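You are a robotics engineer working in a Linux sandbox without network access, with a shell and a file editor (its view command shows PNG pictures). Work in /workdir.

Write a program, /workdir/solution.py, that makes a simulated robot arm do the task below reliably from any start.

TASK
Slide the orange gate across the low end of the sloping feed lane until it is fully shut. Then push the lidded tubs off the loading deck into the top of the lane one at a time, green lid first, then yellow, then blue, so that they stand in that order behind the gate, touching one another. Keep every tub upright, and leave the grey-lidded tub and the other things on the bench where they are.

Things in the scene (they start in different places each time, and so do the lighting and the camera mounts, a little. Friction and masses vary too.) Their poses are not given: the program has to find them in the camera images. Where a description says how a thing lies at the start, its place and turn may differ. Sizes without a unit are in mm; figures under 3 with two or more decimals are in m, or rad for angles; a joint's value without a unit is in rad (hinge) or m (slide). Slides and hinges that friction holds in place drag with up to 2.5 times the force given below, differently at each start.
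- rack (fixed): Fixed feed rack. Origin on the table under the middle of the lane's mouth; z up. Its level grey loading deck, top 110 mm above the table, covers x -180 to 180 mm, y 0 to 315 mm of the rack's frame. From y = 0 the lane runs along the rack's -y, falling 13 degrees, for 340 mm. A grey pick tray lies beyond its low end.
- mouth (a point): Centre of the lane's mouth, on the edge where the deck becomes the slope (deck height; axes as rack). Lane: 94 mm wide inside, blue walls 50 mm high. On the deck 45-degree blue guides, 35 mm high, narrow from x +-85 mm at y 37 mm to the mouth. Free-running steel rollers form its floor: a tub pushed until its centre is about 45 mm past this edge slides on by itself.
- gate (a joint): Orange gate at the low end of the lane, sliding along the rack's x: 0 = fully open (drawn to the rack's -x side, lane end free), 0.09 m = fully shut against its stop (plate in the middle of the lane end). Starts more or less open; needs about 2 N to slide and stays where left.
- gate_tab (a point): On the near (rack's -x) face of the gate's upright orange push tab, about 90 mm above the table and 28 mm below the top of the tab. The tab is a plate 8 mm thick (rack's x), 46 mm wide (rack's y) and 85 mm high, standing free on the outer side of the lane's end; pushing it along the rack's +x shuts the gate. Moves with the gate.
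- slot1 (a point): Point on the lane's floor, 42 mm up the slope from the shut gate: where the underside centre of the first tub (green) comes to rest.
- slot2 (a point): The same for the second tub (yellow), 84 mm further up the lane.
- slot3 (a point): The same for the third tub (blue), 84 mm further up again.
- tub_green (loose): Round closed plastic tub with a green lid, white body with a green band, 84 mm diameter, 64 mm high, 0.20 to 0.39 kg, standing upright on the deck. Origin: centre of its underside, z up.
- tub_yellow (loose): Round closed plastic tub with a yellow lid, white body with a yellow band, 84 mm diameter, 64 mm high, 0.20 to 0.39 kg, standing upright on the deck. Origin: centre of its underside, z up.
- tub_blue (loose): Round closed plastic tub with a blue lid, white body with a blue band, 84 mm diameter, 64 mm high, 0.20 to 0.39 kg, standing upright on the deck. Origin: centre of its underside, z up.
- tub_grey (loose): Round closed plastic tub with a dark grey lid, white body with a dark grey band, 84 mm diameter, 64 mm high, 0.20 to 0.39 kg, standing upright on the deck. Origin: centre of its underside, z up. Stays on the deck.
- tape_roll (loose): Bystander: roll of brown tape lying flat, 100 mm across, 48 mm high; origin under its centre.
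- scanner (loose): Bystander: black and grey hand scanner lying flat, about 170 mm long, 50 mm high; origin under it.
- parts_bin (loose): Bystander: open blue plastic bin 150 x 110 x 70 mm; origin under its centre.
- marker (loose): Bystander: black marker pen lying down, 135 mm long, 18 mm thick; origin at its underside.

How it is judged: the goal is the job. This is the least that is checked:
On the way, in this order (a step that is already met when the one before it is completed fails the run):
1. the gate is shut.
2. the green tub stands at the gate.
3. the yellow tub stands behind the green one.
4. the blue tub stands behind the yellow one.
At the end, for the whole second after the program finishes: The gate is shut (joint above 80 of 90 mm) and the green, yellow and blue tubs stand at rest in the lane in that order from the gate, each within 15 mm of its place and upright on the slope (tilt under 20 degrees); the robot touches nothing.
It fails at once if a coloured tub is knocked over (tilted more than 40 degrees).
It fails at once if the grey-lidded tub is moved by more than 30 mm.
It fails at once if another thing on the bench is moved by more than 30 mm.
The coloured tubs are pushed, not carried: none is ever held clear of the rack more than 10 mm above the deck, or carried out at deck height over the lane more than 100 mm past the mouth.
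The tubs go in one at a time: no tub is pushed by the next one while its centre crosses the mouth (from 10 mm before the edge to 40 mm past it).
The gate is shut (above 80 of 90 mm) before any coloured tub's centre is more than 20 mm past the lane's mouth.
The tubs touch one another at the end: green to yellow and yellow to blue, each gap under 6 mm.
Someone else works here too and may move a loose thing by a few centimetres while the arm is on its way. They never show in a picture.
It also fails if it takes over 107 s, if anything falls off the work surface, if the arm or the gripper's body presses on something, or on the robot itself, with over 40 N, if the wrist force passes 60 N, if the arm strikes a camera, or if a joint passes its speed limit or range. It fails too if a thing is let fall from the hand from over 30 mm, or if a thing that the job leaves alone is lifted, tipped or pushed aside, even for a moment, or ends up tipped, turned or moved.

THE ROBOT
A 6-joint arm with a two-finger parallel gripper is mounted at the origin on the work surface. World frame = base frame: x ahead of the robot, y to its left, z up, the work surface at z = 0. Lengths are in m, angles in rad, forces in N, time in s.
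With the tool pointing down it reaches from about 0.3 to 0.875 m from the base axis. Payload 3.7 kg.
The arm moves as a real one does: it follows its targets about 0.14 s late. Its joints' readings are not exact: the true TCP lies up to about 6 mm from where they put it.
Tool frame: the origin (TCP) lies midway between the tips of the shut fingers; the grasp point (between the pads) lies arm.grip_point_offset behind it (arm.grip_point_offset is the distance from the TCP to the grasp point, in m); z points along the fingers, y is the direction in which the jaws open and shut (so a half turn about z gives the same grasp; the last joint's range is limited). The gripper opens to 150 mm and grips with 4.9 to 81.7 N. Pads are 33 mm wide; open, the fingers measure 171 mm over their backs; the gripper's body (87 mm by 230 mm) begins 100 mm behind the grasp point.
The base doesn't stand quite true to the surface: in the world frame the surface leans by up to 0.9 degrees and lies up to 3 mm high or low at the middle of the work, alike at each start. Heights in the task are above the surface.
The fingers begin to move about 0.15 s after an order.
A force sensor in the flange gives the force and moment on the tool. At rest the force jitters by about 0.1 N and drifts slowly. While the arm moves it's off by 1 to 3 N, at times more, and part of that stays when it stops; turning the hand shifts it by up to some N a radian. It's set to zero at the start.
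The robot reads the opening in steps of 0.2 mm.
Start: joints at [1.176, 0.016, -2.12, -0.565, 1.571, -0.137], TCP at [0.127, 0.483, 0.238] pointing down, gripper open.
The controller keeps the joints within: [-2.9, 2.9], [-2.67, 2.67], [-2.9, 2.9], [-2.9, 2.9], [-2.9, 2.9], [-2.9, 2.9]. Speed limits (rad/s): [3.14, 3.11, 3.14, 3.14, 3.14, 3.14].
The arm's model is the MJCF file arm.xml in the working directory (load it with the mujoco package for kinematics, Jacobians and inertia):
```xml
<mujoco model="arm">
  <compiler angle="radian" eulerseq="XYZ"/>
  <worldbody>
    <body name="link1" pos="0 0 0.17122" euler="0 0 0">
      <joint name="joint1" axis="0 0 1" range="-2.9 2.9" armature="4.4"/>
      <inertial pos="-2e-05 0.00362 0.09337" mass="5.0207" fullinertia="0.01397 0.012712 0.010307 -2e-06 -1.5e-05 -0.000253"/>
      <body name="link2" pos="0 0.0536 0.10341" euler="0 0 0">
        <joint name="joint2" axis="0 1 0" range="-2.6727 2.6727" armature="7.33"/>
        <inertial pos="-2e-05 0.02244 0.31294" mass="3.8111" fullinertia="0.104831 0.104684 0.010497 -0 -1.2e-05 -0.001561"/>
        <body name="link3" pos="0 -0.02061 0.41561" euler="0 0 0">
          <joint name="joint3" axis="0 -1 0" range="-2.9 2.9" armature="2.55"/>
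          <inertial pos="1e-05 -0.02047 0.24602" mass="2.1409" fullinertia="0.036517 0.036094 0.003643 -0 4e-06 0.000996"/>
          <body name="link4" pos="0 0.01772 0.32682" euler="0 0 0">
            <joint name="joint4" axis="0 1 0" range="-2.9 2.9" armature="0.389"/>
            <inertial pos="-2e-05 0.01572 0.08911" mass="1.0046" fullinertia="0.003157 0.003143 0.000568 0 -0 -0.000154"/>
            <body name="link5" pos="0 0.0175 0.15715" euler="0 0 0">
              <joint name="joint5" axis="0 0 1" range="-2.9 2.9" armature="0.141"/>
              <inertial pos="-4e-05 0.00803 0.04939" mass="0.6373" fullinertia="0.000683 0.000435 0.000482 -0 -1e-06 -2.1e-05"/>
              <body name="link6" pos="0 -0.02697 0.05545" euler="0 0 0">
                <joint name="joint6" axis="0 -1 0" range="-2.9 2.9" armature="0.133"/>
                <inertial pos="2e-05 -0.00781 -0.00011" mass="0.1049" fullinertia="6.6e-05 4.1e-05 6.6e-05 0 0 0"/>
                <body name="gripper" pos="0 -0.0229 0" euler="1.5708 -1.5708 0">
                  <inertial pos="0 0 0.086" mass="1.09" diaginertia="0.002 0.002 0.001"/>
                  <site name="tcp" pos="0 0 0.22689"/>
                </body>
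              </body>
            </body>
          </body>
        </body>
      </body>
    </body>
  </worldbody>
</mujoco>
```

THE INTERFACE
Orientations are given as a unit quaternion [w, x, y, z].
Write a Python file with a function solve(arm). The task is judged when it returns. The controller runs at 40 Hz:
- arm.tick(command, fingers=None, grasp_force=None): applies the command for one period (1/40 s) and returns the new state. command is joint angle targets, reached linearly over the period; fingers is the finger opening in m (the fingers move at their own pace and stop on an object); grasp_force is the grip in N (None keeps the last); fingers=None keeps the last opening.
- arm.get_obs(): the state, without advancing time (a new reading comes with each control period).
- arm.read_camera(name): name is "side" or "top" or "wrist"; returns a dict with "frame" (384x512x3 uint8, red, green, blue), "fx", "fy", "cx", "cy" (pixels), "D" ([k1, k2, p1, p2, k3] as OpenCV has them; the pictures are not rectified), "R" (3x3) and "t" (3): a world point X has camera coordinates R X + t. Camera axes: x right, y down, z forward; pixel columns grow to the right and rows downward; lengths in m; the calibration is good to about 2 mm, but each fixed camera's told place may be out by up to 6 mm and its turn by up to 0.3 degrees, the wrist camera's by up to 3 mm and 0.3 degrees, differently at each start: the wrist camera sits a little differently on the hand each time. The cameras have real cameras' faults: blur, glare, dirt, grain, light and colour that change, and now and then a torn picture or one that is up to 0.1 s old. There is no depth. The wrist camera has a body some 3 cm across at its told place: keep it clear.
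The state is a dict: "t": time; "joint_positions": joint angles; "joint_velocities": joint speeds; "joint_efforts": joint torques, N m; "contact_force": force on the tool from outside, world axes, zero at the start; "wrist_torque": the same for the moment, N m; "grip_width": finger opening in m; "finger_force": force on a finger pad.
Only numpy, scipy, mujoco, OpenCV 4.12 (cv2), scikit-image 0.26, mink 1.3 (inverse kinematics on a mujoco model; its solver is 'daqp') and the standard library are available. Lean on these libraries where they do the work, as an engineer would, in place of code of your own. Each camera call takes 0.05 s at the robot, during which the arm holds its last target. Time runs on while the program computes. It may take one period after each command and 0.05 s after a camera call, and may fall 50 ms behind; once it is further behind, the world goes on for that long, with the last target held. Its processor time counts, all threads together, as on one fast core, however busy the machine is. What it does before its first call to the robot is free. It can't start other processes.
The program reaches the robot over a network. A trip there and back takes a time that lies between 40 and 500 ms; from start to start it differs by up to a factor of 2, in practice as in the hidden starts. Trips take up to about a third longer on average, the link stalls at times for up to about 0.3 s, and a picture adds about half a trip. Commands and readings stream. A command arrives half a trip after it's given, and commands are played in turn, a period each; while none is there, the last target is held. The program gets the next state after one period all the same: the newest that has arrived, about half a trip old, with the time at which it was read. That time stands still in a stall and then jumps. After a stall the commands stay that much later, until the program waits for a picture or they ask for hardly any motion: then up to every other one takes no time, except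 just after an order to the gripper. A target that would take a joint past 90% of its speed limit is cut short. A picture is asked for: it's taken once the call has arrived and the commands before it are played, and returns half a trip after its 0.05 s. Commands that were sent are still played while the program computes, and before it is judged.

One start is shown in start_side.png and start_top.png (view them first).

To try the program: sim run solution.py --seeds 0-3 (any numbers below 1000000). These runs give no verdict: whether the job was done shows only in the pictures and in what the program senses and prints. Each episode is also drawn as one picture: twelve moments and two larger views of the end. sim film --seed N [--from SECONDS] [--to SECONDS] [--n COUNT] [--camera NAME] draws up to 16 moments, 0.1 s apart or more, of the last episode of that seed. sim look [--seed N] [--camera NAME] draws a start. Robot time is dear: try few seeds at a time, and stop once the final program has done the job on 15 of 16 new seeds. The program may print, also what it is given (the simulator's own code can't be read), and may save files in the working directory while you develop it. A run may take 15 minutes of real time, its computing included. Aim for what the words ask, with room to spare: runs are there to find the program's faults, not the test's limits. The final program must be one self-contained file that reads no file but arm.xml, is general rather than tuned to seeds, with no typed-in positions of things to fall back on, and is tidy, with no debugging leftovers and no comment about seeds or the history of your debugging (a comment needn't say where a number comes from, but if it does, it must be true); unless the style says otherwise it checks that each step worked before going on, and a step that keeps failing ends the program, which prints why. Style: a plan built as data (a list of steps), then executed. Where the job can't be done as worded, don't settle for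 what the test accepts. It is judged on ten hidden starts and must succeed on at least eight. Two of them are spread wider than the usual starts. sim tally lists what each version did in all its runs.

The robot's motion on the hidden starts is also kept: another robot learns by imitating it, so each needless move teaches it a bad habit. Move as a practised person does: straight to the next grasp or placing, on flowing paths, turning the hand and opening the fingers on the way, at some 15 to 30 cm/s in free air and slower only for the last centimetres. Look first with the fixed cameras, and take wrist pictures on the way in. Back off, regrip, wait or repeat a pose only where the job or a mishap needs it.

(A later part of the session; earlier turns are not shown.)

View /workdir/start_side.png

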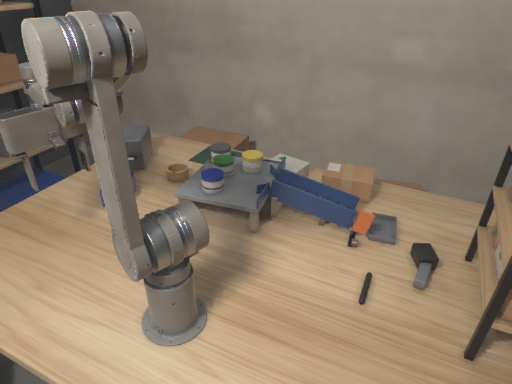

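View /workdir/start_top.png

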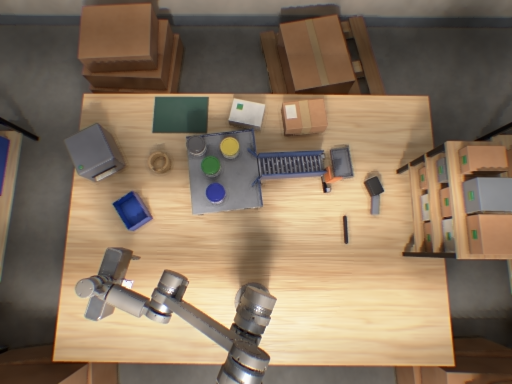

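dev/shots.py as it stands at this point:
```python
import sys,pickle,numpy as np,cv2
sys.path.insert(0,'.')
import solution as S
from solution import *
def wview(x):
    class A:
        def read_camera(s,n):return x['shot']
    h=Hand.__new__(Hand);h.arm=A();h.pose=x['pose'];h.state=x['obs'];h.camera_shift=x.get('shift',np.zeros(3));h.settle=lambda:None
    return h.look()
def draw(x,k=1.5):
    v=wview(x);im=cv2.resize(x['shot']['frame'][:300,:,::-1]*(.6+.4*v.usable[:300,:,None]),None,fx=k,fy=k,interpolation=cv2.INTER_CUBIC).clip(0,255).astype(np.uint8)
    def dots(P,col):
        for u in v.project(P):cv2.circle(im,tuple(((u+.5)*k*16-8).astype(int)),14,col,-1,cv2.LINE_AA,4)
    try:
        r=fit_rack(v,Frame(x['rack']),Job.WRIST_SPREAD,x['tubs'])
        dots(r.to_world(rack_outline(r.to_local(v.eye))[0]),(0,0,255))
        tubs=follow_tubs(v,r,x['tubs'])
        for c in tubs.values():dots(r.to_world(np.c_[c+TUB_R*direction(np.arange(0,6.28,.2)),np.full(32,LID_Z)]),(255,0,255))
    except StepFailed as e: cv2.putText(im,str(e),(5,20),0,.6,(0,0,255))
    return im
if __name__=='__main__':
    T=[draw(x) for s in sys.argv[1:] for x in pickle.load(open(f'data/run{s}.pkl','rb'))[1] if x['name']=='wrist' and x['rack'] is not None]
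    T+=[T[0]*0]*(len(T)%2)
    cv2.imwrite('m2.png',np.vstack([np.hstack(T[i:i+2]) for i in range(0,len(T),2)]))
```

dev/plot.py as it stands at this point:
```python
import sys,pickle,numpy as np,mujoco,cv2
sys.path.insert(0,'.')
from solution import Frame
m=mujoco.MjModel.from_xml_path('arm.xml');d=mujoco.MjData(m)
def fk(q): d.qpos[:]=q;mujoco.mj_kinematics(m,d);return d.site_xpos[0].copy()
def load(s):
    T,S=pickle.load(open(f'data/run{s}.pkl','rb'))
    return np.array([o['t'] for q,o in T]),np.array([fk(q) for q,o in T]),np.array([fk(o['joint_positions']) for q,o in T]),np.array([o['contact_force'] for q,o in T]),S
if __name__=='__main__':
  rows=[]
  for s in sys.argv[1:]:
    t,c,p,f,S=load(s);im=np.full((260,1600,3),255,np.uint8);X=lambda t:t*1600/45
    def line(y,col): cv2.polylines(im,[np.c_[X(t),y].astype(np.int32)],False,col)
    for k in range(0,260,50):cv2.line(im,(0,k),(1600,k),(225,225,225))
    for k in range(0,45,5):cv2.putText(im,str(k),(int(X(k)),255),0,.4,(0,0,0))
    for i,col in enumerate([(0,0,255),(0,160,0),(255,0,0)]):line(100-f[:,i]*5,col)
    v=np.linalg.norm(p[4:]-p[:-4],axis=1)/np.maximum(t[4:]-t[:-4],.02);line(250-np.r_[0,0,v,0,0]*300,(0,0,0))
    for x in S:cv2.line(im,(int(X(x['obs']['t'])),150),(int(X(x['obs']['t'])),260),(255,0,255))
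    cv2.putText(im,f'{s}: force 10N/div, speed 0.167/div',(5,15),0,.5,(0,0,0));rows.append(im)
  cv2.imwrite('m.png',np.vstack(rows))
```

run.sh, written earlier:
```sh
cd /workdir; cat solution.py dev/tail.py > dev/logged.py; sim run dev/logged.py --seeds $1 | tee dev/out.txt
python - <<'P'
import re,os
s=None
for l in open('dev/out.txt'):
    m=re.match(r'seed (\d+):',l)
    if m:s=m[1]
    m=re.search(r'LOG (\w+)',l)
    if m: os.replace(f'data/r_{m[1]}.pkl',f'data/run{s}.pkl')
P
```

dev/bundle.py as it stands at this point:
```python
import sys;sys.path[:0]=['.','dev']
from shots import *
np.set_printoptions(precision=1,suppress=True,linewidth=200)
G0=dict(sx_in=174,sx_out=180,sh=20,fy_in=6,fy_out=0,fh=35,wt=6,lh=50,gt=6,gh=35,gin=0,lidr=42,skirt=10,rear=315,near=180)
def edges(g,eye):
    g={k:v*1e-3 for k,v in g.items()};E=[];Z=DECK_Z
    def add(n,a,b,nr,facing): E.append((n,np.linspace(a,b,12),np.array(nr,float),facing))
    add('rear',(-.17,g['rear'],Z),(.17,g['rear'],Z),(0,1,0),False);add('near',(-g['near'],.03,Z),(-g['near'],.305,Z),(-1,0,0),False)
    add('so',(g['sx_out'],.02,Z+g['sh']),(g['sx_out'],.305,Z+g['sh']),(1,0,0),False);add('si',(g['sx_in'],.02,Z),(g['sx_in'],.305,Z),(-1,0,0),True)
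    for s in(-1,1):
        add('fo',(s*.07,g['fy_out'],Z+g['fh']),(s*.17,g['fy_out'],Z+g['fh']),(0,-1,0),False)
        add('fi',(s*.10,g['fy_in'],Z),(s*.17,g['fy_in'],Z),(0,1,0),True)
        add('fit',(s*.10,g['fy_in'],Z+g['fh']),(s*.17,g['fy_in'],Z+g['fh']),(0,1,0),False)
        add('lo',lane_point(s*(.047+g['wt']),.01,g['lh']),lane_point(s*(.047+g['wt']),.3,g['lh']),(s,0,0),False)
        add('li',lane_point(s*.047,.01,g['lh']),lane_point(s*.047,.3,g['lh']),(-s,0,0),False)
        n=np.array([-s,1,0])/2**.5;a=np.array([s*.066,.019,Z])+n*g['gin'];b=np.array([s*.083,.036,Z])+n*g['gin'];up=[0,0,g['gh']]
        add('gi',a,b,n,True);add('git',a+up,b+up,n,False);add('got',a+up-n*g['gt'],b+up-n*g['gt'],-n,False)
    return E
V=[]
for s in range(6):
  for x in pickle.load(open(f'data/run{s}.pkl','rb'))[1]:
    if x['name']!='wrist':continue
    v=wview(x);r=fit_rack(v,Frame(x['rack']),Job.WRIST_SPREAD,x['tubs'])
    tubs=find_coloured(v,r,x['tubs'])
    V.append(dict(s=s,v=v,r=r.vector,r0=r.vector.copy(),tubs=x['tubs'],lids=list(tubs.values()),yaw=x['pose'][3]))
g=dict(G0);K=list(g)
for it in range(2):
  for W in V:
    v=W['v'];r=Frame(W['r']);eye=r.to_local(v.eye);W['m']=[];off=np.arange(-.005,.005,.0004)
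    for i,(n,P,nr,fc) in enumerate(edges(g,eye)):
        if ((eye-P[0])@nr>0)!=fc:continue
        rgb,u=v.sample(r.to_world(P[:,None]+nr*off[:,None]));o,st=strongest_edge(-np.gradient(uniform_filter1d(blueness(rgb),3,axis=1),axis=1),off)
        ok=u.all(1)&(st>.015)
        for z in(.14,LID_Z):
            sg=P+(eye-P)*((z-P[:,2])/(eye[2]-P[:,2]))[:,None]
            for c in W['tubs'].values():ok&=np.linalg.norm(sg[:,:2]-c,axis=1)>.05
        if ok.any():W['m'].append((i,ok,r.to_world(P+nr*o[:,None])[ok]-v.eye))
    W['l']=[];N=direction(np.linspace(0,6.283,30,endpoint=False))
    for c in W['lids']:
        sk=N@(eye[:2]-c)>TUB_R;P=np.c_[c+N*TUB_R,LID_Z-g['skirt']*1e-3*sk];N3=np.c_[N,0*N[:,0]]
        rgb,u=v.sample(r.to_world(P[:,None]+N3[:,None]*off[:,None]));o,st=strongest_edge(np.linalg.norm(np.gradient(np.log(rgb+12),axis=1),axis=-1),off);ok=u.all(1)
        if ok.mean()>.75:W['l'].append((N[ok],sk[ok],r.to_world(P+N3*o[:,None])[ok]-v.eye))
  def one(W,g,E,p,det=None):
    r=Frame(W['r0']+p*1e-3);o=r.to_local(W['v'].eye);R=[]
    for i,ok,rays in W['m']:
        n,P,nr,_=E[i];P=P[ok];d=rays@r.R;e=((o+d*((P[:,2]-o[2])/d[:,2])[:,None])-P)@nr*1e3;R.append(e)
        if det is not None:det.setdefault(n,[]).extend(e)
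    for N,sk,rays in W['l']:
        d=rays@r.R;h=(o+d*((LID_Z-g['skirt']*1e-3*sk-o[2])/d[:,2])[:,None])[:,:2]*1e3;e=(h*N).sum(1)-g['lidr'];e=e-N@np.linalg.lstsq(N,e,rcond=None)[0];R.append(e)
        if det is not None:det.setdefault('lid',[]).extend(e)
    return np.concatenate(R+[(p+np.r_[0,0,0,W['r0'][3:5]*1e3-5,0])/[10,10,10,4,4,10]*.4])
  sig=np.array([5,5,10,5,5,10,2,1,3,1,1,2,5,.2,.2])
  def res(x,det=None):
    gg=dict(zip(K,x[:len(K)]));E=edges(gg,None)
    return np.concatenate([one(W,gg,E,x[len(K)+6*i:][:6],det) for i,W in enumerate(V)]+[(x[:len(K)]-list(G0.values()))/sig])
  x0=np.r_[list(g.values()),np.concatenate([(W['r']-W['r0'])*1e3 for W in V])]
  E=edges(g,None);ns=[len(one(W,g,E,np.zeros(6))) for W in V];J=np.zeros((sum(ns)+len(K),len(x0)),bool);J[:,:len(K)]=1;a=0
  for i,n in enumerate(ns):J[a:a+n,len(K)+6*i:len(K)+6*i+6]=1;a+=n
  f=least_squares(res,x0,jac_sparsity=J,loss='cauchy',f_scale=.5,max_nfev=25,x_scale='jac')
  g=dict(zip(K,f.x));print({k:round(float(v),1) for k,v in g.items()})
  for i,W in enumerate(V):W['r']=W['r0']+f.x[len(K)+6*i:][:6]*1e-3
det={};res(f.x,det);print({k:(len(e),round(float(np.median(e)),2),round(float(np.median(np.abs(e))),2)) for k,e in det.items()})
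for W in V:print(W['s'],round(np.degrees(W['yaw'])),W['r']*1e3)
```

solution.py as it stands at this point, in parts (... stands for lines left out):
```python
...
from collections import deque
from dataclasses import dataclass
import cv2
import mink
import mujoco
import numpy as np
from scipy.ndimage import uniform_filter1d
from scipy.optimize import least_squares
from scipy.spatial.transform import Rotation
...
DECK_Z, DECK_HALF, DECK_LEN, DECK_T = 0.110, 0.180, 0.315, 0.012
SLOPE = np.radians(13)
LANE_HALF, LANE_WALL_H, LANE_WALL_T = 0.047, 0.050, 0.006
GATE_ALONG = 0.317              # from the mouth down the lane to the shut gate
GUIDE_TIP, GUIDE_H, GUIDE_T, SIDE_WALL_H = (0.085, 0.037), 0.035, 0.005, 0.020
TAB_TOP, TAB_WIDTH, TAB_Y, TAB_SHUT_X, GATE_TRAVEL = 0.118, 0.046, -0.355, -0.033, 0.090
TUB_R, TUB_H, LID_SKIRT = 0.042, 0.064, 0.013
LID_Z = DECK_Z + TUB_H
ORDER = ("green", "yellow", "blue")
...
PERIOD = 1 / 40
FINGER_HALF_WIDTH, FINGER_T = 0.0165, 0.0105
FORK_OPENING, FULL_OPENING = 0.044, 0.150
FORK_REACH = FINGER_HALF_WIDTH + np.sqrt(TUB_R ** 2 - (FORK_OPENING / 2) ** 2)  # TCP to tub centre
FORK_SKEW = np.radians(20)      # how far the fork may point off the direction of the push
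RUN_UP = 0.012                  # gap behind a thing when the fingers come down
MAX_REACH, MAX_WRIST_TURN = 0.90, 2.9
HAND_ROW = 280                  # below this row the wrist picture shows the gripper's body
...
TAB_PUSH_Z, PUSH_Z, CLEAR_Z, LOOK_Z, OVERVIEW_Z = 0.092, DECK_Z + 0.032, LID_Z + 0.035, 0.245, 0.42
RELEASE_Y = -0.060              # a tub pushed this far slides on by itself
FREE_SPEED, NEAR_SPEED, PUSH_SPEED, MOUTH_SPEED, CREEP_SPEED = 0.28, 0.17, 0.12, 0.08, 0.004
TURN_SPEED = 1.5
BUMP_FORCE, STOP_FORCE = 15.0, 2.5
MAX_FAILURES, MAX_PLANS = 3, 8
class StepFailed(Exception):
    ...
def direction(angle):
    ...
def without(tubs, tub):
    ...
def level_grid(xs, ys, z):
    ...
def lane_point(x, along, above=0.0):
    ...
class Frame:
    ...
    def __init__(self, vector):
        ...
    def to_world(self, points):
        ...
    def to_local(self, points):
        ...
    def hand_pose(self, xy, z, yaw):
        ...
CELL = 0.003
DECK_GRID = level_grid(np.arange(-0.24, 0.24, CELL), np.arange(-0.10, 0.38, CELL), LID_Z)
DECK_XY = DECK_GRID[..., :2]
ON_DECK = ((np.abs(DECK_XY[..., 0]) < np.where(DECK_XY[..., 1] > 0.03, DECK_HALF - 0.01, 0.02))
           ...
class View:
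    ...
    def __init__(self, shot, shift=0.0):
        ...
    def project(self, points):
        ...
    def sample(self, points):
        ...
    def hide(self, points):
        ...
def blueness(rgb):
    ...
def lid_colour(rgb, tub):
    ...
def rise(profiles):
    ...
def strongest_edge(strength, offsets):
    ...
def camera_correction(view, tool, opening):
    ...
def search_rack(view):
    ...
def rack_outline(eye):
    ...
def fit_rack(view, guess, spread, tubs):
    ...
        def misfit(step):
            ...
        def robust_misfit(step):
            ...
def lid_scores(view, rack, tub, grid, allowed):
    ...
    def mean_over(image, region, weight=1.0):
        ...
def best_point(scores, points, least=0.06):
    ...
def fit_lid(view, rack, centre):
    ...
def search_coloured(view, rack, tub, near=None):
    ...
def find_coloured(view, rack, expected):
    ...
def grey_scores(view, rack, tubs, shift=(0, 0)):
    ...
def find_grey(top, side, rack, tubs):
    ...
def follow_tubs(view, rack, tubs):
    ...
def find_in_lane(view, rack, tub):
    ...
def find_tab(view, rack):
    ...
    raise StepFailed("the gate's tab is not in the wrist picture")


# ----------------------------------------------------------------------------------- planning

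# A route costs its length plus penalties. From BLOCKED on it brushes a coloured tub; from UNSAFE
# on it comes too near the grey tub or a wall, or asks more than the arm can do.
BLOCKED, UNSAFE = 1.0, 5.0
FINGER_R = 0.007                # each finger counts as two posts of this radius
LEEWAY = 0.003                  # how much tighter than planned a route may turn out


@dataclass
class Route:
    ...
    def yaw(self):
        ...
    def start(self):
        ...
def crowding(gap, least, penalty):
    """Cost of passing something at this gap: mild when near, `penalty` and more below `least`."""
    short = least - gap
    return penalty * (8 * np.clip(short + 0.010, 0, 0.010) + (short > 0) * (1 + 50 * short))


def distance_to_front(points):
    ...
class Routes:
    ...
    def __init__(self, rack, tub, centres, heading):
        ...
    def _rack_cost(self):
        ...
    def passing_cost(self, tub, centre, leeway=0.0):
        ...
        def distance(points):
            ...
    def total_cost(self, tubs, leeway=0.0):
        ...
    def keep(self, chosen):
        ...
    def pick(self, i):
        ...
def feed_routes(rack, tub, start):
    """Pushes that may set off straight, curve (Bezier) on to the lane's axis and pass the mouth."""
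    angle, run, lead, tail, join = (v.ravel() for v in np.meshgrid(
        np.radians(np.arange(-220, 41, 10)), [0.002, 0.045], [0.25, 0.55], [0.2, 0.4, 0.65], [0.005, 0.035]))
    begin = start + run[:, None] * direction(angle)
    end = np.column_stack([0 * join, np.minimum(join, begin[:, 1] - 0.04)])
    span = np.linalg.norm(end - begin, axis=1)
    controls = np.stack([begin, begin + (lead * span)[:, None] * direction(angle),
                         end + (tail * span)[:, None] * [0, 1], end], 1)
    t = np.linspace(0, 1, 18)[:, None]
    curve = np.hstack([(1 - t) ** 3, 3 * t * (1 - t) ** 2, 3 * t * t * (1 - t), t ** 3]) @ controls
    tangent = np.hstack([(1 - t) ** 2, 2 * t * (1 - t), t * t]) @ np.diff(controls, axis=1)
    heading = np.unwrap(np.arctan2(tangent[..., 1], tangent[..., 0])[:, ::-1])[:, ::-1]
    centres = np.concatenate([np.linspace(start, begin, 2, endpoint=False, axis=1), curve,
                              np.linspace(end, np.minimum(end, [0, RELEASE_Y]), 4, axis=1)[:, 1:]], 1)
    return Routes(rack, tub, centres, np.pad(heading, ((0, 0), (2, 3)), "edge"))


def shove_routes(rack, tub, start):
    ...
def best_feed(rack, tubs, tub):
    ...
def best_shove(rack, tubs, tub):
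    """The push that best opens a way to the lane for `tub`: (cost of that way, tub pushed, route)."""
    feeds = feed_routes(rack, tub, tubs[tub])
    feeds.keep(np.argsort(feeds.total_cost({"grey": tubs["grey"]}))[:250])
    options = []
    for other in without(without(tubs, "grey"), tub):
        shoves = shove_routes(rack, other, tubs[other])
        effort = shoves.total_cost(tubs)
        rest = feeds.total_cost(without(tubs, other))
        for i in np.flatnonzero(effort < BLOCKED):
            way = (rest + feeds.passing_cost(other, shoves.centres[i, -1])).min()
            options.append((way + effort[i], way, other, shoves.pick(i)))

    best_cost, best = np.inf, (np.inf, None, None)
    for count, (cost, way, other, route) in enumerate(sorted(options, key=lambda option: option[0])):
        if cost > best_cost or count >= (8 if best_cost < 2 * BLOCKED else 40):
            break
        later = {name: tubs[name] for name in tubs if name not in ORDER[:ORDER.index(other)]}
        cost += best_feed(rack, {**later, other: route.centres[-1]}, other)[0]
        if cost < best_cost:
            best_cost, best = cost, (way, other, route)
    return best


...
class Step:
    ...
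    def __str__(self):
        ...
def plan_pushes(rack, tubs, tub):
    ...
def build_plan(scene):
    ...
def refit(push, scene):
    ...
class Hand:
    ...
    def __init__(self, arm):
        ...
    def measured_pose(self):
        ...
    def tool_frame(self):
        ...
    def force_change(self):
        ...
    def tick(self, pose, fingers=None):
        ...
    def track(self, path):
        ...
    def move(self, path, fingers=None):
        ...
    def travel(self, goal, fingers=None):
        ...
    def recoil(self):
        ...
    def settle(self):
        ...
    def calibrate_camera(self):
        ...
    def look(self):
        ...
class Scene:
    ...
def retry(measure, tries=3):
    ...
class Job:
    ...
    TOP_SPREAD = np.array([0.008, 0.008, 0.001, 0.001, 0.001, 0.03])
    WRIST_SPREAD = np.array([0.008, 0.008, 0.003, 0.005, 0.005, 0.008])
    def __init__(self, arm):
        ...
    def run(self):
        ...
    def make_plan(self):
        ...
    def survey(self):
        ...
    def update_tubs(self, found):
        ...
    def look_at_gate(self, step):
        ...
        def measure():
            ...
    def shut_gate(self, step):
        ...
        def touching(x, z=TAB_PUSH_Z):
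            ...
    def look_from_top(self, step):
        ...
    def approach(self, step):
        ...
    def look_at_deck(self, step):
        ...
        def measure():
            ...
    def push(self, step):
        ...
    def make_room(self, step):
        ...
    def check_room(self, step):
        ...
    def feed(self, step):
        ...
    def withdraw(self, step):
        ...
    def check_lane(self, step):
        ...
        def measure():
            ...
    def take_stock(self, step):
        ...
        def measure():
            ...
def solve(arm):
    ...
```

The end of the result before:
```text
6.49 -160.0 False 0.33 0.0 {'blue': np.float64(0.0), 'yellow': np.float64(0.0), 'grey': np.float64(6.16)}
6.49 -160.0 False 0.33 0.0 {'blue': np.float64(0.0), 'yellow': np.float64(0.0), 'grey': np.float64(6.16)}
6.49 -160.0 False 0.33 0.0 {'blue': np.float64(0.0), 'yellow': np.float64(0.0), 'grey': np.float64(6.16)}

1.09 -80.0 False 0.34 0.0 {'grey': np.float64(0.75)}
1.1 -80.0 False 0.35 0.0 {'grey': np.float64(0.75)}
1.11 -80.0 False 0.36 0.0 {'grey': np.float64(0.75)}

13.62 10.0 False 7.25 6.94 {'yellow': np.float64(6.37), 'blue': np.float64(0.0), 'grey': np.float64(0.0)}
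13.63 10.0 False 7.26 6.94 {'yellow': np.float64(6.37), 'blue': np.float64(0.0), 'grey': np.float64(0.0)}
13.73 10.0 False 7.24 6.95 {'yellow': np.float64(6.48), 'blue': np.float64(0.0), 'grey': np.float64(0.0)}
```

```bash
cd /workdir; python - <<'E'
s=open('solution.py').read()
s=s.replace("[0.002, 0.045], [0.25, 0.55], [0.2, 0.4, 0.65], [0.005, 0.035]))","[0.002, 0.045, 0.09], [0.25, 0.55], [0.3, 0.6], [0.005, 0.035]))")
s=s.replace("np.linspace(start, begin, 2, endpoint","np.linspace(start, begin, 4, endpoint").replace("((0, 0), (2, 3))","((0, 0), (4, 3))")
s=s.replace("BLOCKED, UNSAFE = 1.0, 5.0","BLOCKED, UNSAFE = 2.0, 10.0")
s=s.replace("return penalty * (8 * np.clip(short + 0.010, 0, 0.010) + (short > 0) * (1 + 50 * short))","return np.sqrt(penalty) * 6 * np.clip(short + 0.010, 0, 0.010) + penalty * (short > 0) * (1 + 50 * short)")
s=s.replace("(8 if best_cost < 2 * BLOCKED else 40)","(8 if best_cost < BLOCKED else 40)")
open('solution.py','w').write(s)
E
OMP_NUM_THREADS=1 python dev/stress.py; bash dev/run.sh 6,10,11,17,20,22 2>&1 | cut -c1-330
```

```text
0 Counter({'0': 267, '1': 89, '0back': 32, '1back': 7, '2': 4, '2back': 1})
1 Counter({'0': 248, '1': 110, '0back': 31, '1back': 8, '2': 2, '2back': 1})
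2 Counter({'0': 235, '1': 108, '0back': 29, '1back': 16, '2': 7, '2back': 2, 'none': 2, '2plough': 1})
   none yellow [ 0.52  0.12 -0.19] {'yellow': [-135, 64], 'blue': [65, 98], 'green': [-10, 225], 'grey': [131, 273]}
   none green [ 0.55  0.02 -0.07] {'green': [-126, 57], 'yellow': [61, 105], 'blue': [-40, 199], 'grey': [131, 270]}
   2plough None [ 0.5  -0.01  0.06] {'blue': [-34, 113], 'yellow': [66, 99], 'green': [-20, 239], 'grey': [122, 265]}
seed 6: ran (34.71 s, 0.22 s of it while the program computed)
  peaks (forces smoothed over 0.04 s; joint_speed as a share of its limit): {'wrist_N': 16.9, 'joint_speed': 0.6}
  printed:
    plan: look at gate, shut gate, look from top, approach blue, look at deck blue, make room blue, approach green, look at deck green, check room blue, feed green, approach yellow, check lane green, look at deck yellow, feed yellow, approach blue, check lane yellow, look at deck blue, feed blue, withdraw, check lane blue
    DBG short -0.2 [-0.121 -0.347] [-0.74572575 -1.17483201  0.        ] [-0.0028 -0.     -0.0033  0.0028  0.001  -0.0075]
    DBG 8.3 [501.9, 75.9, -3.2, 2.8, 1.0, 31.8] {'green': ([11.0, 247.0], [0.2, 0.1]), 'yellow': ([93.0, 138.0], [-0.4, -0.2]), 'blue': ([-54.0, 123.0], [0.5, -1.1]), 'grey': ([124.0, 269.0], [-0.7, 0.6])}
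    DBG 11.7 [507.2, 79.1, -2.7, 3.5, 4.7, 34.4] {'blue': ([-54.0, 123.0], [0.7, 0.1])}
    DBG 15.4 [504.6, 80.1, -5.0, 2.8, 4.6, 32.5] {'green': ([12.0, 247.0], [1.8, 0.1]), 'yellow': ([96.0, 136.0], [3.2, -1.8])}
    DBG 15.4 [504.6, 80.1, -5.0, 2.8, 4.6, 32.5] {'blue': ([-98.0, 104.0], [1.3, 2.8])}
    DBG lane green -2; DBG 22.1 [507.4, 78.3, -3.5, 3.9, 4.7, 32.7] {'yellow': ([94.0, 137.0], [-1.7, 0.6])}
    DBG lane green -2; DBG lane yellow 4; DBG 28.0 [502.3, 79.8, -2.2, 4.0, 7.1, 32.4] {'blue': ([-96.0, 103.0], [1.3, -1.1])}
    DBG lane green -2; DBG lane yellow 4; DBG lane blue 1; done: the gate is shut and the tubs stand in the lane
    LOG 01fc8c
seed 10: ran (32.57 s, 0.17 s of it while the program computed)
  peaks (forces smoothed over 0.04 s; joint_speed as a share of its limit): {'wrist_N': 17.37, 'joint_speed': 0.55}
  printed:
    plan: look at gate, shut gate, look from top, approach green, look at deck green, feed green, approach yellow, check lane green, look at deck yellow, feed yellow, approach blue, check lane yellow, look at deck blue, feed blue, withdraw, check lane blue
    DBG short -0.4 [-0.115 -0.35 ] [0.47985283 1.80192718 0.        ] [-0.0043  0.0001 -0.0062  0.0037  0.0009 -0.0019]
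    DBG 8.5 [525.3, -8.7, -6.2, 3.7, 0.9, 16.6] {'green': ([-15.0, 227.0], [0.1, -0.1]), 'yellow': ([84.0, 164.0], [-0.0, 0.1]), 'blue': ([-110.0, 130.0], [-0.5, -0.7]), 'grey': ([122.0, 269.0], [-0.0, 0.0])}
    DBG 12.2 [526.7, -6.6, -10.0, 2.9, 1.1, 20.4] {'green': ([-11.0, 229.0], [4.6, 1.1]), 'yellow': ([88.0, 163.0], [3.8, -1.7]), 'blue': ([-108.0, 130.0], [2.6, -0.1]), 'grey': ([124.0, 270.0], [2.1, 0.8])}
    DBG lane green -5; DBG 18.7 [529.4, -8.9, -7.6, 0.9, 0.7, 17.3] {'yellow': ([80.0, 163.0], [-7.4, -0.1]), 'grey': ([117.0, 270.0], [-6.7, -0.5])}
    DBG lane green -2; DBG lane yellow 1; DBG 25.6 [526.1, -7.7, -5.4, 1.4, 3.1, 18.3] {'blue': ([-110.0, 132.0], [-2.5, 1.1])}
    DBG lane green -2; DBG lane yellow 1; DBG lane blue 1; done: the gate is shut and the tubs stand in the lane
    LOG e0332c
seed 11: ran (42.16 s, 0.38 s of it while the program computed)
  peaks (forces smoothed over 0.04 s; joint_speed as a share of its limit): {'wrist_N': 15.63, 'joint_speed': 0.54}
  printed:
    plan: look at gate, shut gate, look from top, approach green, look at deck green, feed green, approach yellow, check lane green, look at deck yellow, feed yellow, approach blue, check lane yellow, look at deck blue, feed blue, withdraw, check lane blue
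    DBG short -0.2 [-0.108 -0.35 ] [ 1.26289677 -1.33303571  0.        ] [ 0.0021 -0.0001 -0.0056  0.0038  0.0018 -0.0075]
    DBG 8.2 [525.7, -14.2, -5.7, 3.8, 1.8, -135.4] {'green': ([103.0, 149.0], [-2.1, -0.4]), 'yellow': ([-81.0, 156.0], [-4.3, -1.7]), 'blue': ([-27.0, 261.0], [-0.4, 0.1]), 'grey': ([129.0, 267.0], [-1.2, -0.5])}
    'look at deck green' failed: the green tub is not in the wrist picture
    plan: approach green, look at deck green, feed green, approach yellow, check lane green, look at deck yellow, feed yellow, approach blue, check lane yellow, look at deck blue, feed blue, withdraw, check lane blue
    'look at deck green' failed: the green tub is not in the wrist picture
    plan: approach green, look at deck green, feed green, approach yellow, check lane green, look at deck yellow, feed yellow, approach blue, check lane yellow, look at deck blue, feed blue, withdraw, check lane blue
    DBG 21.5 [530.9, -16.0, -7.1, 2.6, 9.0, -133.7] {'green': ([100.0, 149.0], [-6.2, 0.6]), 'grey': ([125.0, 268.0], [-4.2, 0.6])}
    DBG lane green -2; DBG 28.6 [525.5, -11.7, -10.5, 2.6, 10.6, -126.4] {'yellow': ([-75.0, 157.0], [1.9, 1.2]), 'blue': ([-23.0, 261.0], [2.2, 2.6]), 'grey': ([133.0, 267.0], [8.6, -0.2])}
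    DBG lane green -2; DBG lane yellow 1; DBG 34.7 [525.8, -10.9, -10.3, 2.5, 11.3, -134.0] {'blue': ([-24.0, 259.0], [-0.9, -1.6]), 'grey': ([132.0, 268.0], [-1.4, 0.1])}
    DBG lane green -2; DBG lane yellow 4; DBG lane blue 1; done: the gate is shut and the tubs stand in the lane
    LOG b0d988
seed 17: ran (45.6 s, 0.85 s of it while the program computed)
  peaks (forces smoothed over 0.04 s; joint_speed as a share of its limit): {'wrist_N': 22.12, 'joint_speed': 0.45}
  printed:
    plan: look at gate, shut gate, look from top, approach green, look at deck green, feed green, approach yellow, check lane green, look at deck yellow, feed yellow, approach blue, check lane yellow, look at deck blue, feed blue, withdraw, check lane blue
    DBG short -0.1 [-0.11  -0.358] [-2.85680292  0.24701121  0.        ] [ 0.0037  0.0002 -0.0032  0.0024  0.0014 -0.0065]
    DBG 8.4 [589.2, 57.8, -3.2, 2.4, 1.5, 38.7] {'green': ([90.0, 156.0], [0.0, 0.0]), 'yellow': ([-63.0, 130.0], [-0.0, -0.1]), 'blue': ([-4.0, 251.0], [0.1, 0.0]), 'grey': ([126.0, 262.0], [-0.1, 0.0])}
    'look at deck green' failed: the green tub is not in the wrist picture
    plan: approach green, look at deck green, feed green, approach yellow, check lane green, look at deck yellow, feed yellow, approach blue, check lane yellow, look at deck blue, feed blue, withdraw, check lane blue
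    'look at deck green' failed: the green tub is not in the wrist picture
    plan: approach green, look at deck green, feed green, approach yellow, check lane green, look at deck yellow, feed yellow, approach blue, check lane yellow, look at deck blue, feed blue, withdraw, check lane blue
    'look at deck green' failed: the green tub is not in the wrist picture
    plan: approach green, look at deck green, feed green, approach yellow, check lane green, look at deck yellow, feed yellow, approach blue, check lane yellow, look at deck blue, feed blue, withdraw, check lane blue
    DBG 25.3 [590.1, 53.2, -0.8, 4.9, 4.4, 43.3] {'green': ([90.0, 155.0], [-1.8, 0.1]), 'yellow': ([-60.0, 130.0], [0.4, 0.2])}
    DBG lane green -5; DBG 32.2 [587.9, 52.2, -6.6, 2.5, 7.3, 51.3] {'yellow': ([-60.0, 130.0], [0.6, 0.1]), 'blue': ([-0.0, 253.0], [2.0, 0.9]), 'grey': ([130.0, 262.0], [4.7, -0.3])}
    DBG lane green -2; DBG lane yellow 4; DBG 38.0 [588.0, 52.9, -7.1, 2.2, 7.6, 42.2] {'blue': ([-1.0, 252.0], [-1.0, -1.0]), 'grey': ([129.0, 263.0], [-1.0, 1.3])}
    DBG lane green -2; DBG lane yellow 4; DBG lane blue 1; done: the gate is shut and the tubs stand in the lane
    LOG b2e36f
seed 20: ran (32.22 s, 0.14 s of it while the program computed)
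  peaks (forces smoothed over 0.04 s; joint_speed as a share of its limit): {'wrist_N': 15.2, 'joint_speed': 0.45}
  printed:
    plan: look at gate, shut gate, look from top, approach green, look at deck green, feed green, approach yellow, check lane green, look at deck yellow, feed yellow, approach blue, check lane yellow, look at deck blue, feed blue, withdraw, check lane blue
    DBG short -0.3 [-0.106 -0.346] [-1.00552036 -0.23455724  0.        ] [-0.0047  0.0003 -0.0063  0.0041  0.0014 -0.0077]
    DBG 8.5 [532.0, -11.2, -6.2, 4.1, 1.4, -22.1] {'green': ([-7.0, 252.0], [0.0, -1.7]), 'yellow': ([71.0, 147.0], [-0.4, -0.0]), 'blue': ([-120.0, 136.0], [-0.7, -0.7]), 'grey': ([121.0, 267.0], [-0.0, 0.3])}
    DBG 12.2 [534.0, -4.3, -7.7, 3.8, 1.4, -22.1] {'green': ([-4.0, 252.0], [3.2, -0.0]), 'yellow': ([76.0, 146.0], [4.2, -0.7]), 'blue': ([-113.0, 136.0], [7.0, 0.1]), 'grey': ([122.0, 266.0], [1.0, -1.3])}
    DBG lane green 1; DBG 18.6 [534.7, -3.9, -3.5, 6.3, 5.3, -17.9] {'yellow': ([72.0, 146.0], [-3.6, -0.1]), 'blue': ([-117.0, 135.0], [-4.0, -0.9])}
    DBG lane green 1; DBG lane yellow 4; DBG 25.1 [532.3, -4.7, -4.6, 5.5, 6.8, -21.4] {'blue': ([-118.0, 134.0], [-1.1, -0.8])}
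    DBG lane green 1; DBG lane yellow 4; DBG lane blue 1; done: the gate is shut and the tubs stand in the lane
    LOG 81a58e
seed 22: ran (33.87 s, 0.29 s of it while the program computed)
  peaks (forces smoothed over 0.04 s; joint_speed as a share of its limit): {'wrist_N': 19.63, 'joint_speed': 0.56}
  printed:
    plan: look at gate, shut gate, look from top, approach blue, look at deck blue, make room blue, approach green, look at deck green, check room blue, feed green, approach yellow, check lane green, look at deck yellow, feed yellow, approach blue, check lane yellow, look at deck blue, feed blue, withdraw, check lane blue
    DBG short -0.2 [-0.122 -0.349] [-0.19633628 -0.80819243  0.        ] [-0.0029  0.     -0.0064  0.0042  0.001  -0.001 ]
    DBG 8.5 [586.1, 23.9, -6.6, 4.2, 1.0, 64.0] {'green': ([-12.0, 212.0], [0.3, 0.2]), 'yellow': ([-115.0, 110.0], [0.0, -0.0]), 'blue': ([39.0, 102.0], [0.0, -0.1]), 'grey': ([122.0, 268.0], [-10.3, -3.7])}
    not where expected: grey
    plan: approach blue, look at deck blue, make room blue, approach green, look at deck green, check room blue, feed green, approach yellow, check lane green, look at deck yellow, feed yellow, approach blue, check lane yellow, look at deck blue, feed blue, withdraw, check lane blue
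    DBG 11.7 [587.4, 25.2, -7.5, 3.0, 0.9, 65.1] {'green': ([-14.0, 212.0], [-1.6, 0.4]), 'blue': ([43.0, 103.0], [3.9, 0.7]), 'grey': ([123.0, 270.0], [1.1, 1.5])}
    DBG 15.6 [587.4, 27.0, -9.7, 1.2, 1.3, 66.7] {'green': ([-10.0, 213.0], [4.0, 0.7]), 'yellow': ([-114.0, 107.0], [1.8, -2.6]), 'blue': ([92.0, 107.0], [-0.1, -0.6]), 'grey': ([125.0, 271.0], [2.6, 1.3])}
    DBG lane green -2; DBG 21.7 [587.0, 26.0, -6.3, 2.9, 4.4, 67.0] {'yellow': ([-115.0, 109.0], [-1.8, 1.9])}
    DBG lane green -2; DBG lane yellow 4; DBG 27.3 [590.1, 24.9, -7.2, 2.1, 5.6, 67.7] {'blue': ([91.0, 108.0], [-1.5, 1.7])}
    DBG lane green -2; DBG lane yellow 4; DBG lane blue 1; done: the gate is shut and the tubs stand in the lane
    LOG 7f8115
seed 6 drawn, picture: /workdir/pics/film_37_6.png
seed 10 drawn, picture: /workdir/pics/film_37_10.png
seed 11 drawn, picture: /workdir/pics/film_37_11.png
seed 17 drawn, picture: /workdir/pics/film_37_17.png
seed 20 drawn, picture: /workdir/pics/film_37_20.png
seed 22 drawn, picture: /workdir/pics/film_37_22.png
6 run
```

```bash
cd /workdir; cat > dev/t6.py <<'E'
import sys;sys.path[:0]=['.','dev']
from shots import *
T=[]
for s,idx in ((11,(1,4,-3)),(17,(1,4,-3)),(10,(1,2))):
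    W=[x for x in pickle.load(open(f'data/run{s}.pkl','rb'))[1] if x['name']=='wrist' and x['rack'] is not None]
    for i in idx:T.append(draw(W[i]))
cv2.imwrite('m2.png',np.vstack([np.hstack(T[i:i+2]) for i in range(0,len(T),2)]))
E
python dev/t6.py; python dev/plot.py 6 10 17 20 22
```

View /workdir/m2.png

View /workdir/m.png

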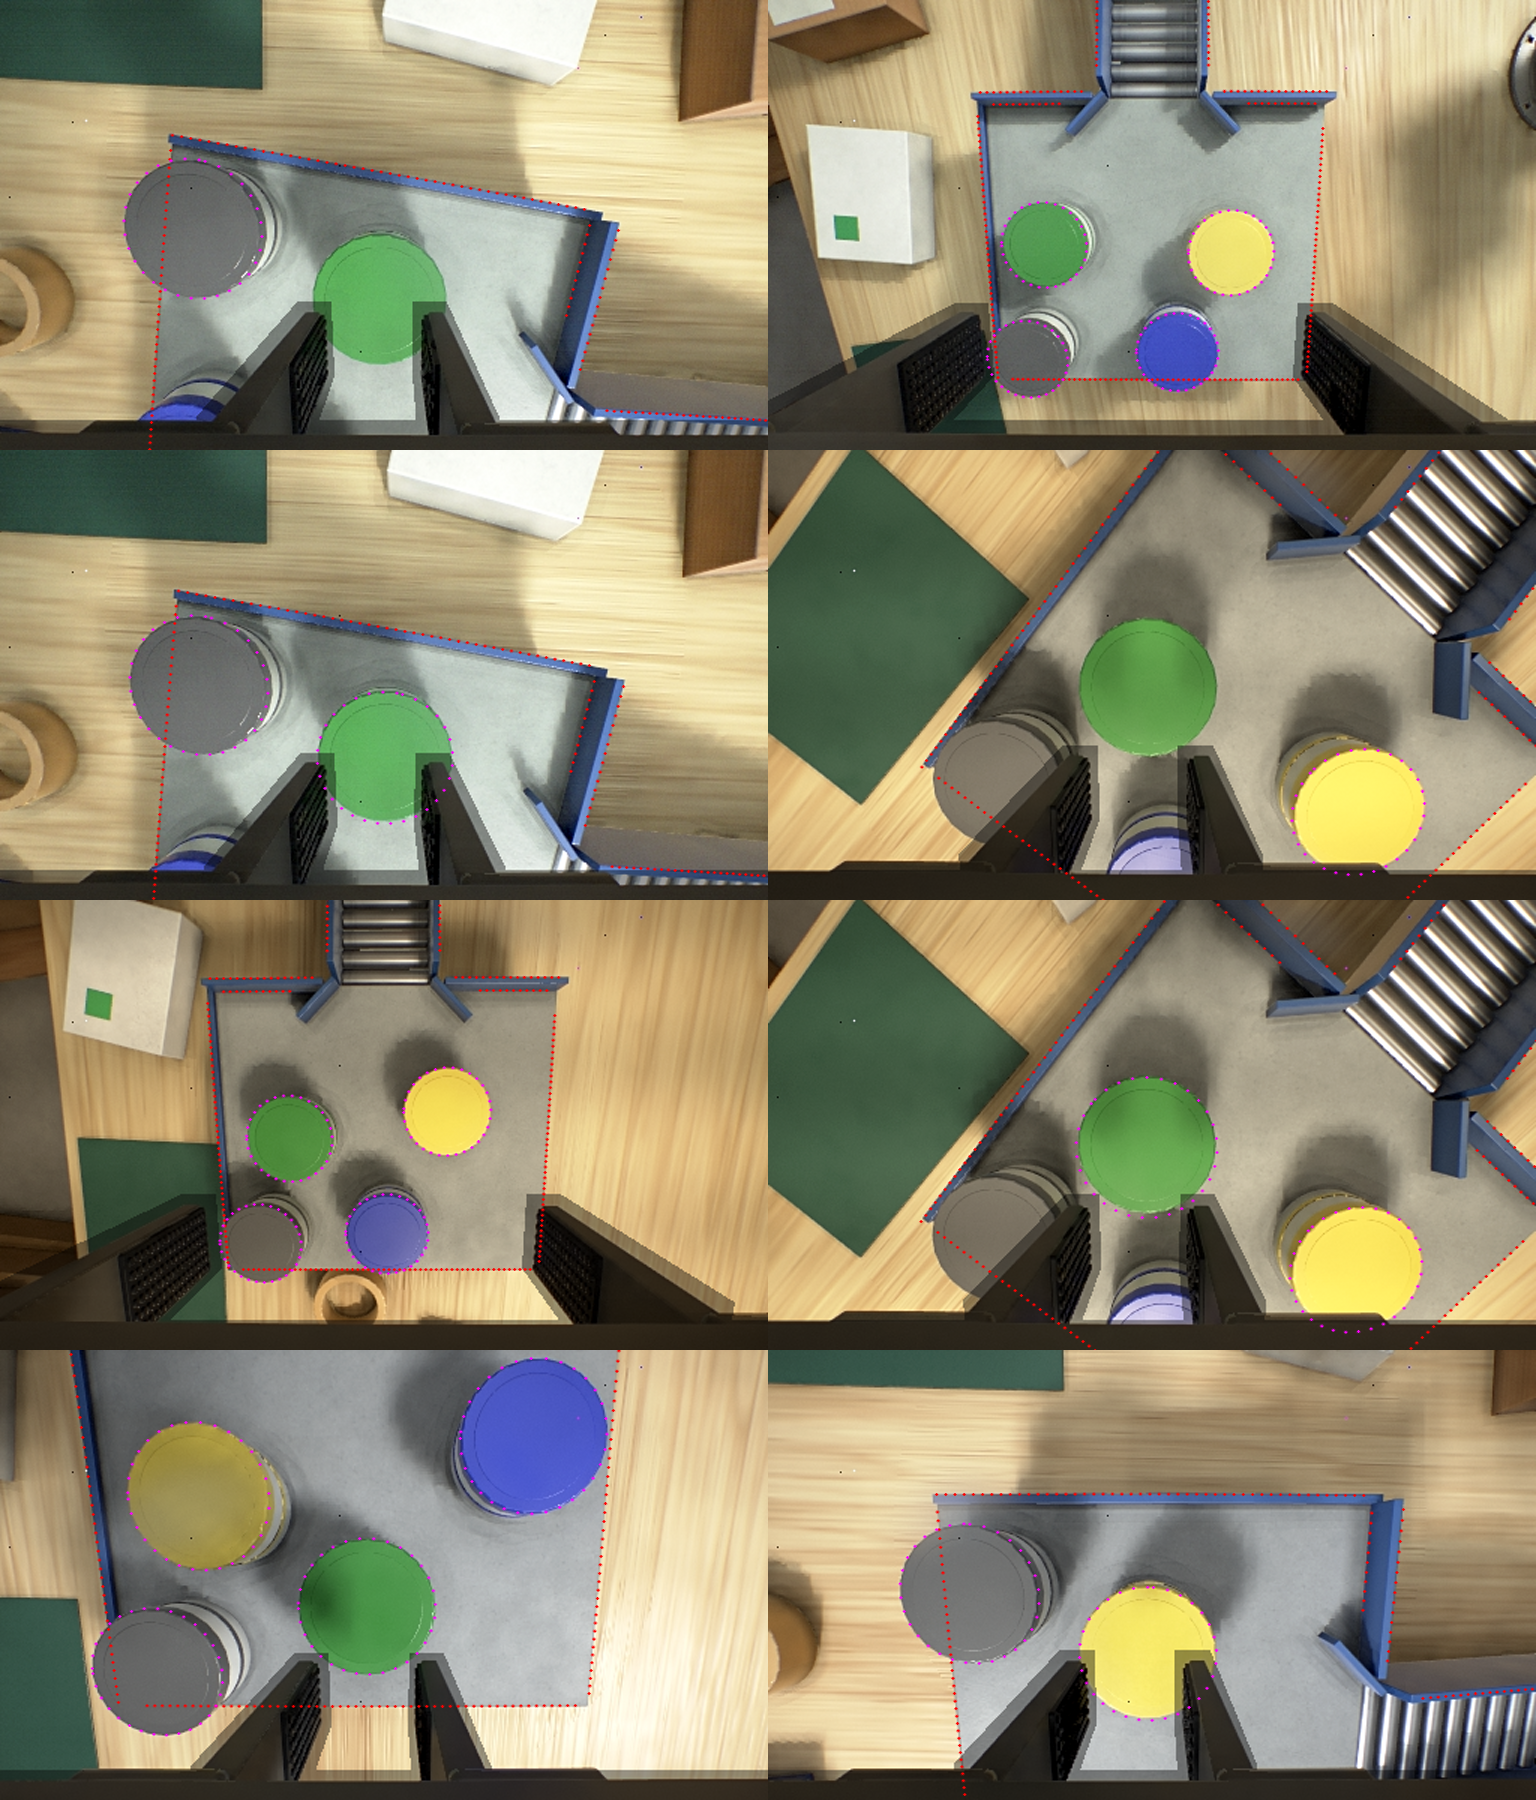

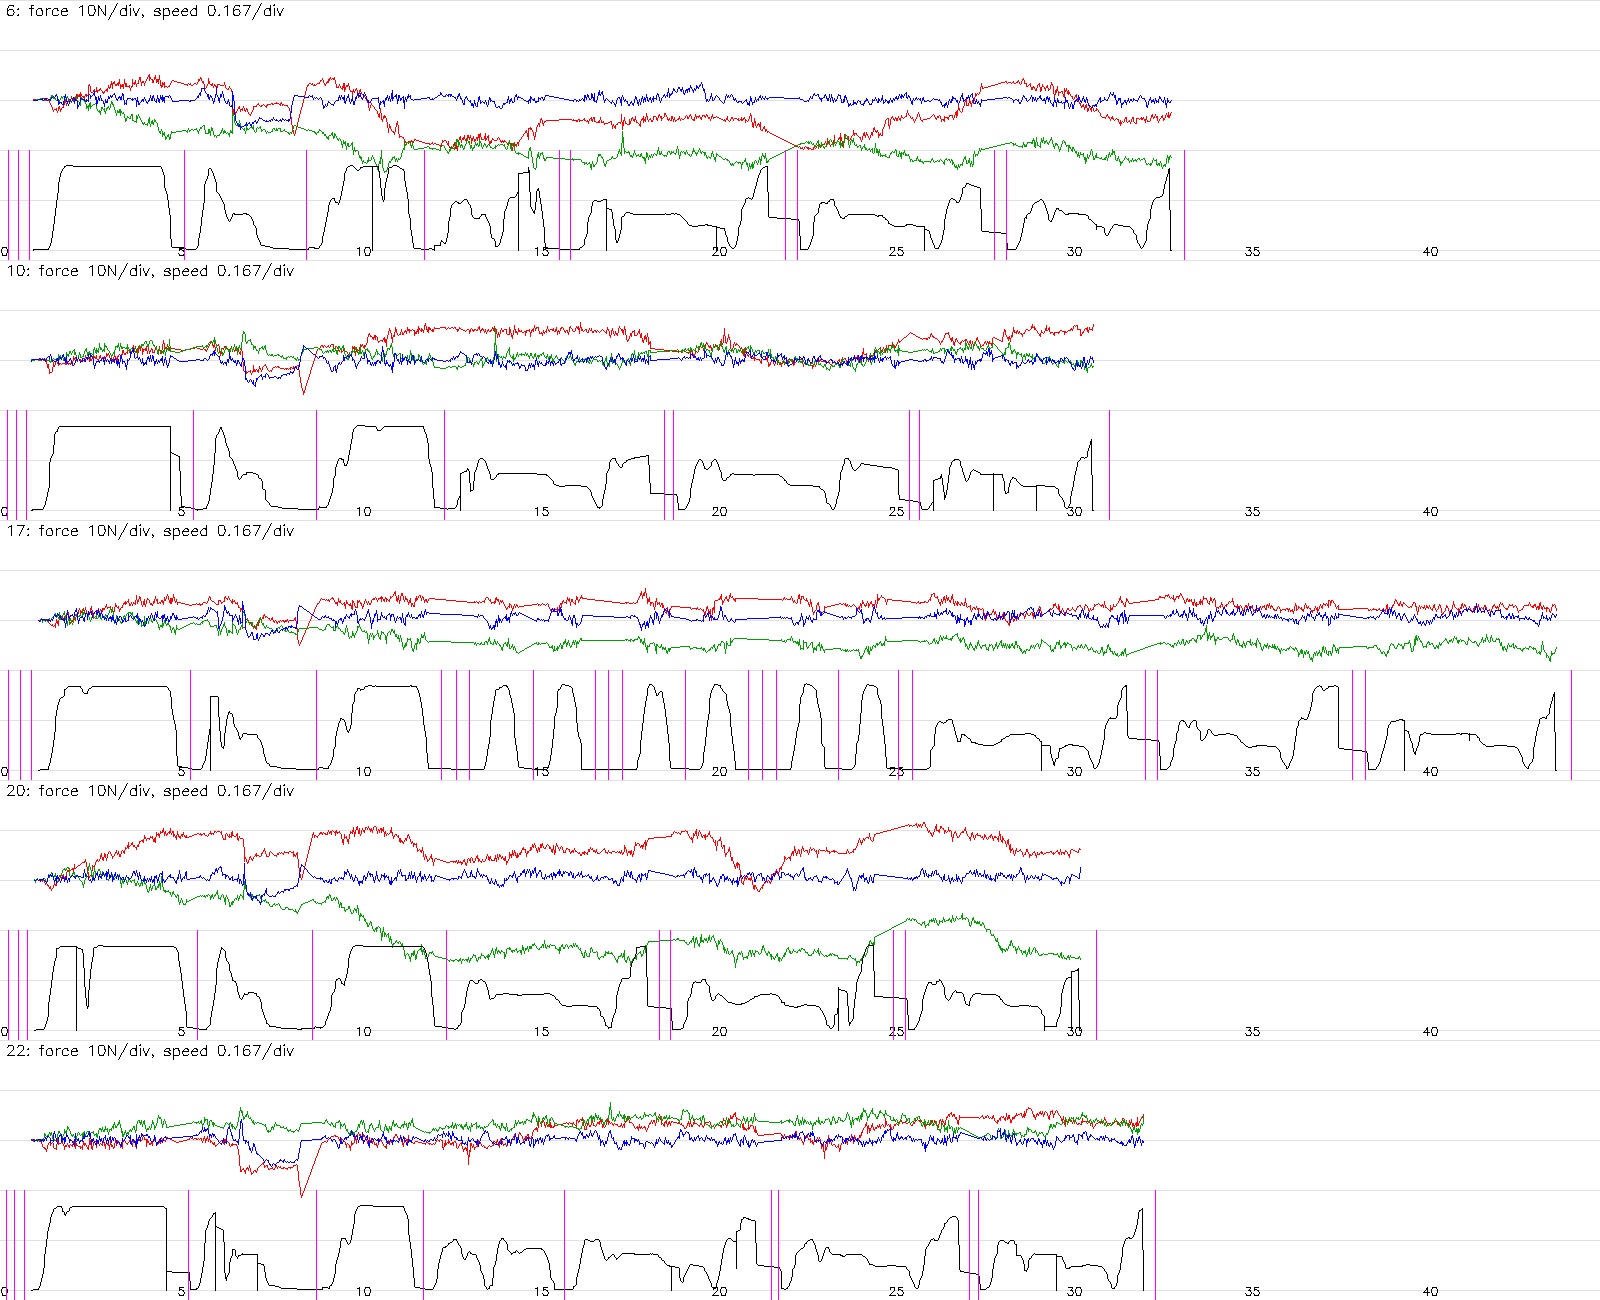

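```bash
cd /workdir; sed -i 's/sx_in=174,sx_out=180,sh=20,fy_in=6/sx_in=180,sx_out=185,sh=12,fy_in=5/; s/gt=6,/gt=5,/; s/skirt=10/skirt=13/; s/for s in range(6):/for s in (1,2,3,4,5,6,10,11,17,20,22):/; s/if x\[.name.\]!=.wrist.:continue/if x["name"]!="wrist" or x["rack"] is None or (V and abs(V[-1]["yaw"]-x["pose"][3])<.02):continue/; s/for it in range(2)/for it in range(3)/' dev/bundle.py; time python dev/bundle.py
```

```text
{'sx_in': 180.0, 'sx_out': 184.1, 'sh': 10.1, 'fy_in': 4.9, 'fy_out': 0.0, 'fh': 35.2, 'wt': 6.0, 'lh': 49.1, 'gt': 5.0, 'gh': 33.1, 'gin': -0.0, 'lidr': 41.3, 'skirt': 13.9, 'rear': 315.0, 'near': 180.1}
{'sx_in': 179.9, 'sx_out': 184.3, 'sh': 9.1, 'fy_in': 4.9, 'fy_out': 0.1, 'fh': 35.3, 'wt': 6.0, 'lh': 48.8, 'gt': 5.2, 'gh': 32.7, 'gin': 0.0, 'lidr': 41.3, 'skirt': 12.9, 'rear': 314.9, 'near': 180.2}
{'sx_in': 180.0, 'sx_out': 184.7, 'sh': 7.8, 'fy_in': 4.9, 'fy_out': 0.1, 'fh': 35.4, 'wt': 6.0, 'lh': 48.5, 'gt': 5.4, 'gh': 32.4, 'gin': 0.0, 'lidr': 41.2, 'skirt': 12.5, 'rear': 314.8, 'near': 180.2}
{'li': (168, 0.06, 0.32), 'lo': (203, 0.03, 0.14), 'rear': (207, -0.02, 0.12), 'near': (251, -0.0, 0.1), 'fo': (500, -0.01, 0.2), 'fi': (546, -0.03, 0.15), 'gi': (614, -0.09, 0.43), 'got': (586, -0.01, 0.31), 'lid': (1824, -0.0, 0.31), 'so': (250, 0.02, 0.27), 'si': (255, 0.03, 0.43)}
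1 13 [554.7 161.1  -3.9   6.9   3.  222.8]
1 -37 [559.3 154.9  -4.5   3.7   7.2 225.6]
1 -137 [563.2 150.4  -4.8   7.3   8.2 228.8]
1 -77 [561.  153.6  -5.8   5.1   4.6 222. ]
2 2 [532.2  -8.1  -4.9   8.    0.9  27.7]
2 -151 [536.4  -4.9  -6.4   6.1  10.3  32.1]
2 -78 [531.5  -4.9  -7.7   9.2   4.3  28. ]
2 -148 [536.4  -4.9  -6.7   5.9   6.4  32.7]
2 -28 [530.6  -6.6  -6.8   7.6   8.4  28.6]
3 -14 [ 501.4   10.4   -3.2    6.1    3.7 -246.2]
3 -144 [ 503.5   13.3   -4.8    3.6    6.9 -240.6]
3 -74 [ 502.6   14.2   -5.     4.3   11.3 -240.9]
3 -64 [ 502.6   14.4   -4.5    6.4    7.  -242.4]
4 21 [532.6  97.   -9.8   5.5   3.4 375.6]
4 -19 [533.   98.6  -6.9   3.8   7.5 378.4]
4 -138 [534.5  97.   -7.9   6.1   7.5 378.5]
4 -68 [533.5  98.2  -8.    7.2   6.1 377.5]
5 2 [591.6 -20.1  -7.9   5.6   4.3  29.5]
5 -3 [589.5 -19.5  -8.2   6.8   9.9  33.7]
5 -98 [587.3 -20.   -8.6   6.7   6.   31.1]
5 -28 [589.3 -20.1  -7.4   6.1   8.6  29.9]
5 -138 [587.3 -19.1  -8.3   7.   12.1  34.6]
6 2 [502.   75.1  -2.9   6.3   4.   31. ]
6 -142 [507.3  79.1  -2.4   2.5   8.3  34.6]
6 -98 [505.8  80.   -3.5   5.2  -3.4  30.9]
6 -145 [507.   78.3  -3.2   6.4   7.4  35.3]
6 -18 [502.3  79.9  -2.4   4.3  10.2  31.4]
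10 1 [525.2 -10.4  -6.4   6.8   1.7  18. ]
10 -89 [528.1  -7.4  -7.9   7.    6.   19.1]
10 1 [526.4  -9.2  -7.5   4.2   3.9  22.1]
10 -29 [526.1  -7.4  -5.6   0.3   7.9  19.7]
11 -7 [ 525.9  -15.1   -7.3    6.6    5.3 -136. ]
11 2 [ 526.9  -15.3   -6.7   -2.1    2.9 -134.2]
11 -98 [ 526.8  -11.2   -7.     3.3   14.3 -133.9]
11 2 [ 526.9  -15.3   -6.3   -2.     4.1 -133.6]
11 -98 [ 526.4  -11.    -7.     3.8   18.2 -134.9]
11 2 [ 526.3  -15.3   -6.4   -2.     6.7 -135. ]
11 -68 [ 526.1  -10.5   -7.7    8.8   22.7 -133.6]
11 -87 [ 526.8  -11.3   -8.6    7.4    4.7 -137.2]
17 3 [589.2  56.8  -2.9   5.3   3.8  38.8]
17 -48 [588.7  52.4  -2.6   3.8   5.1  44.3]
17 -88 [589.7  52.6  -4.3   2.3   9.1  42.2]
17 -48 [588.6  52.3  -2.5   3.6   5.9  43.9]
17 -88 [589.5  52.8  -4.3   2.9  11.7  40.8]
17 -48 [588.7  52.4  -2.5   4.    5.2  44. ]
17 -88 [589.6  53.1  -4.3   3.9  10.4  40.7]
17 -48 [588.8  52.4  -2.5   4.3   4.4  44.4]
17 -87 [589.   52.5  -5.4   6.7   3.4  38.1]
20 -1 [531.9 -10.5  -6.    7.8   3.3 -21.9]
20 -101 [535.5  -4.8  -5.8   8.9   7.8 -22.3]
20 -61 [533.6  -4.1  -4.4   7.6   8.9 -18.7]
20 -31 [532.3  -4.7  -4.9   9.5   2.5 -24.1]
22 4 [586.2  24.2  -7.7   6.9   4.   64.4]
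22 9 [586.5  25.   -6.9   3.4   2.8  68.8]
22 -86 [588.9  26.2  -7.7   7.3   3.7  65.4]
22 -16 [586.9  25.9  -6.    3.5   5.9  65.4]
22 -146 [590.   25.   -7.1   1.7   6.1  67.3]

real	1m10.986s
user	1m9.192s
sys	0m0.637s
```

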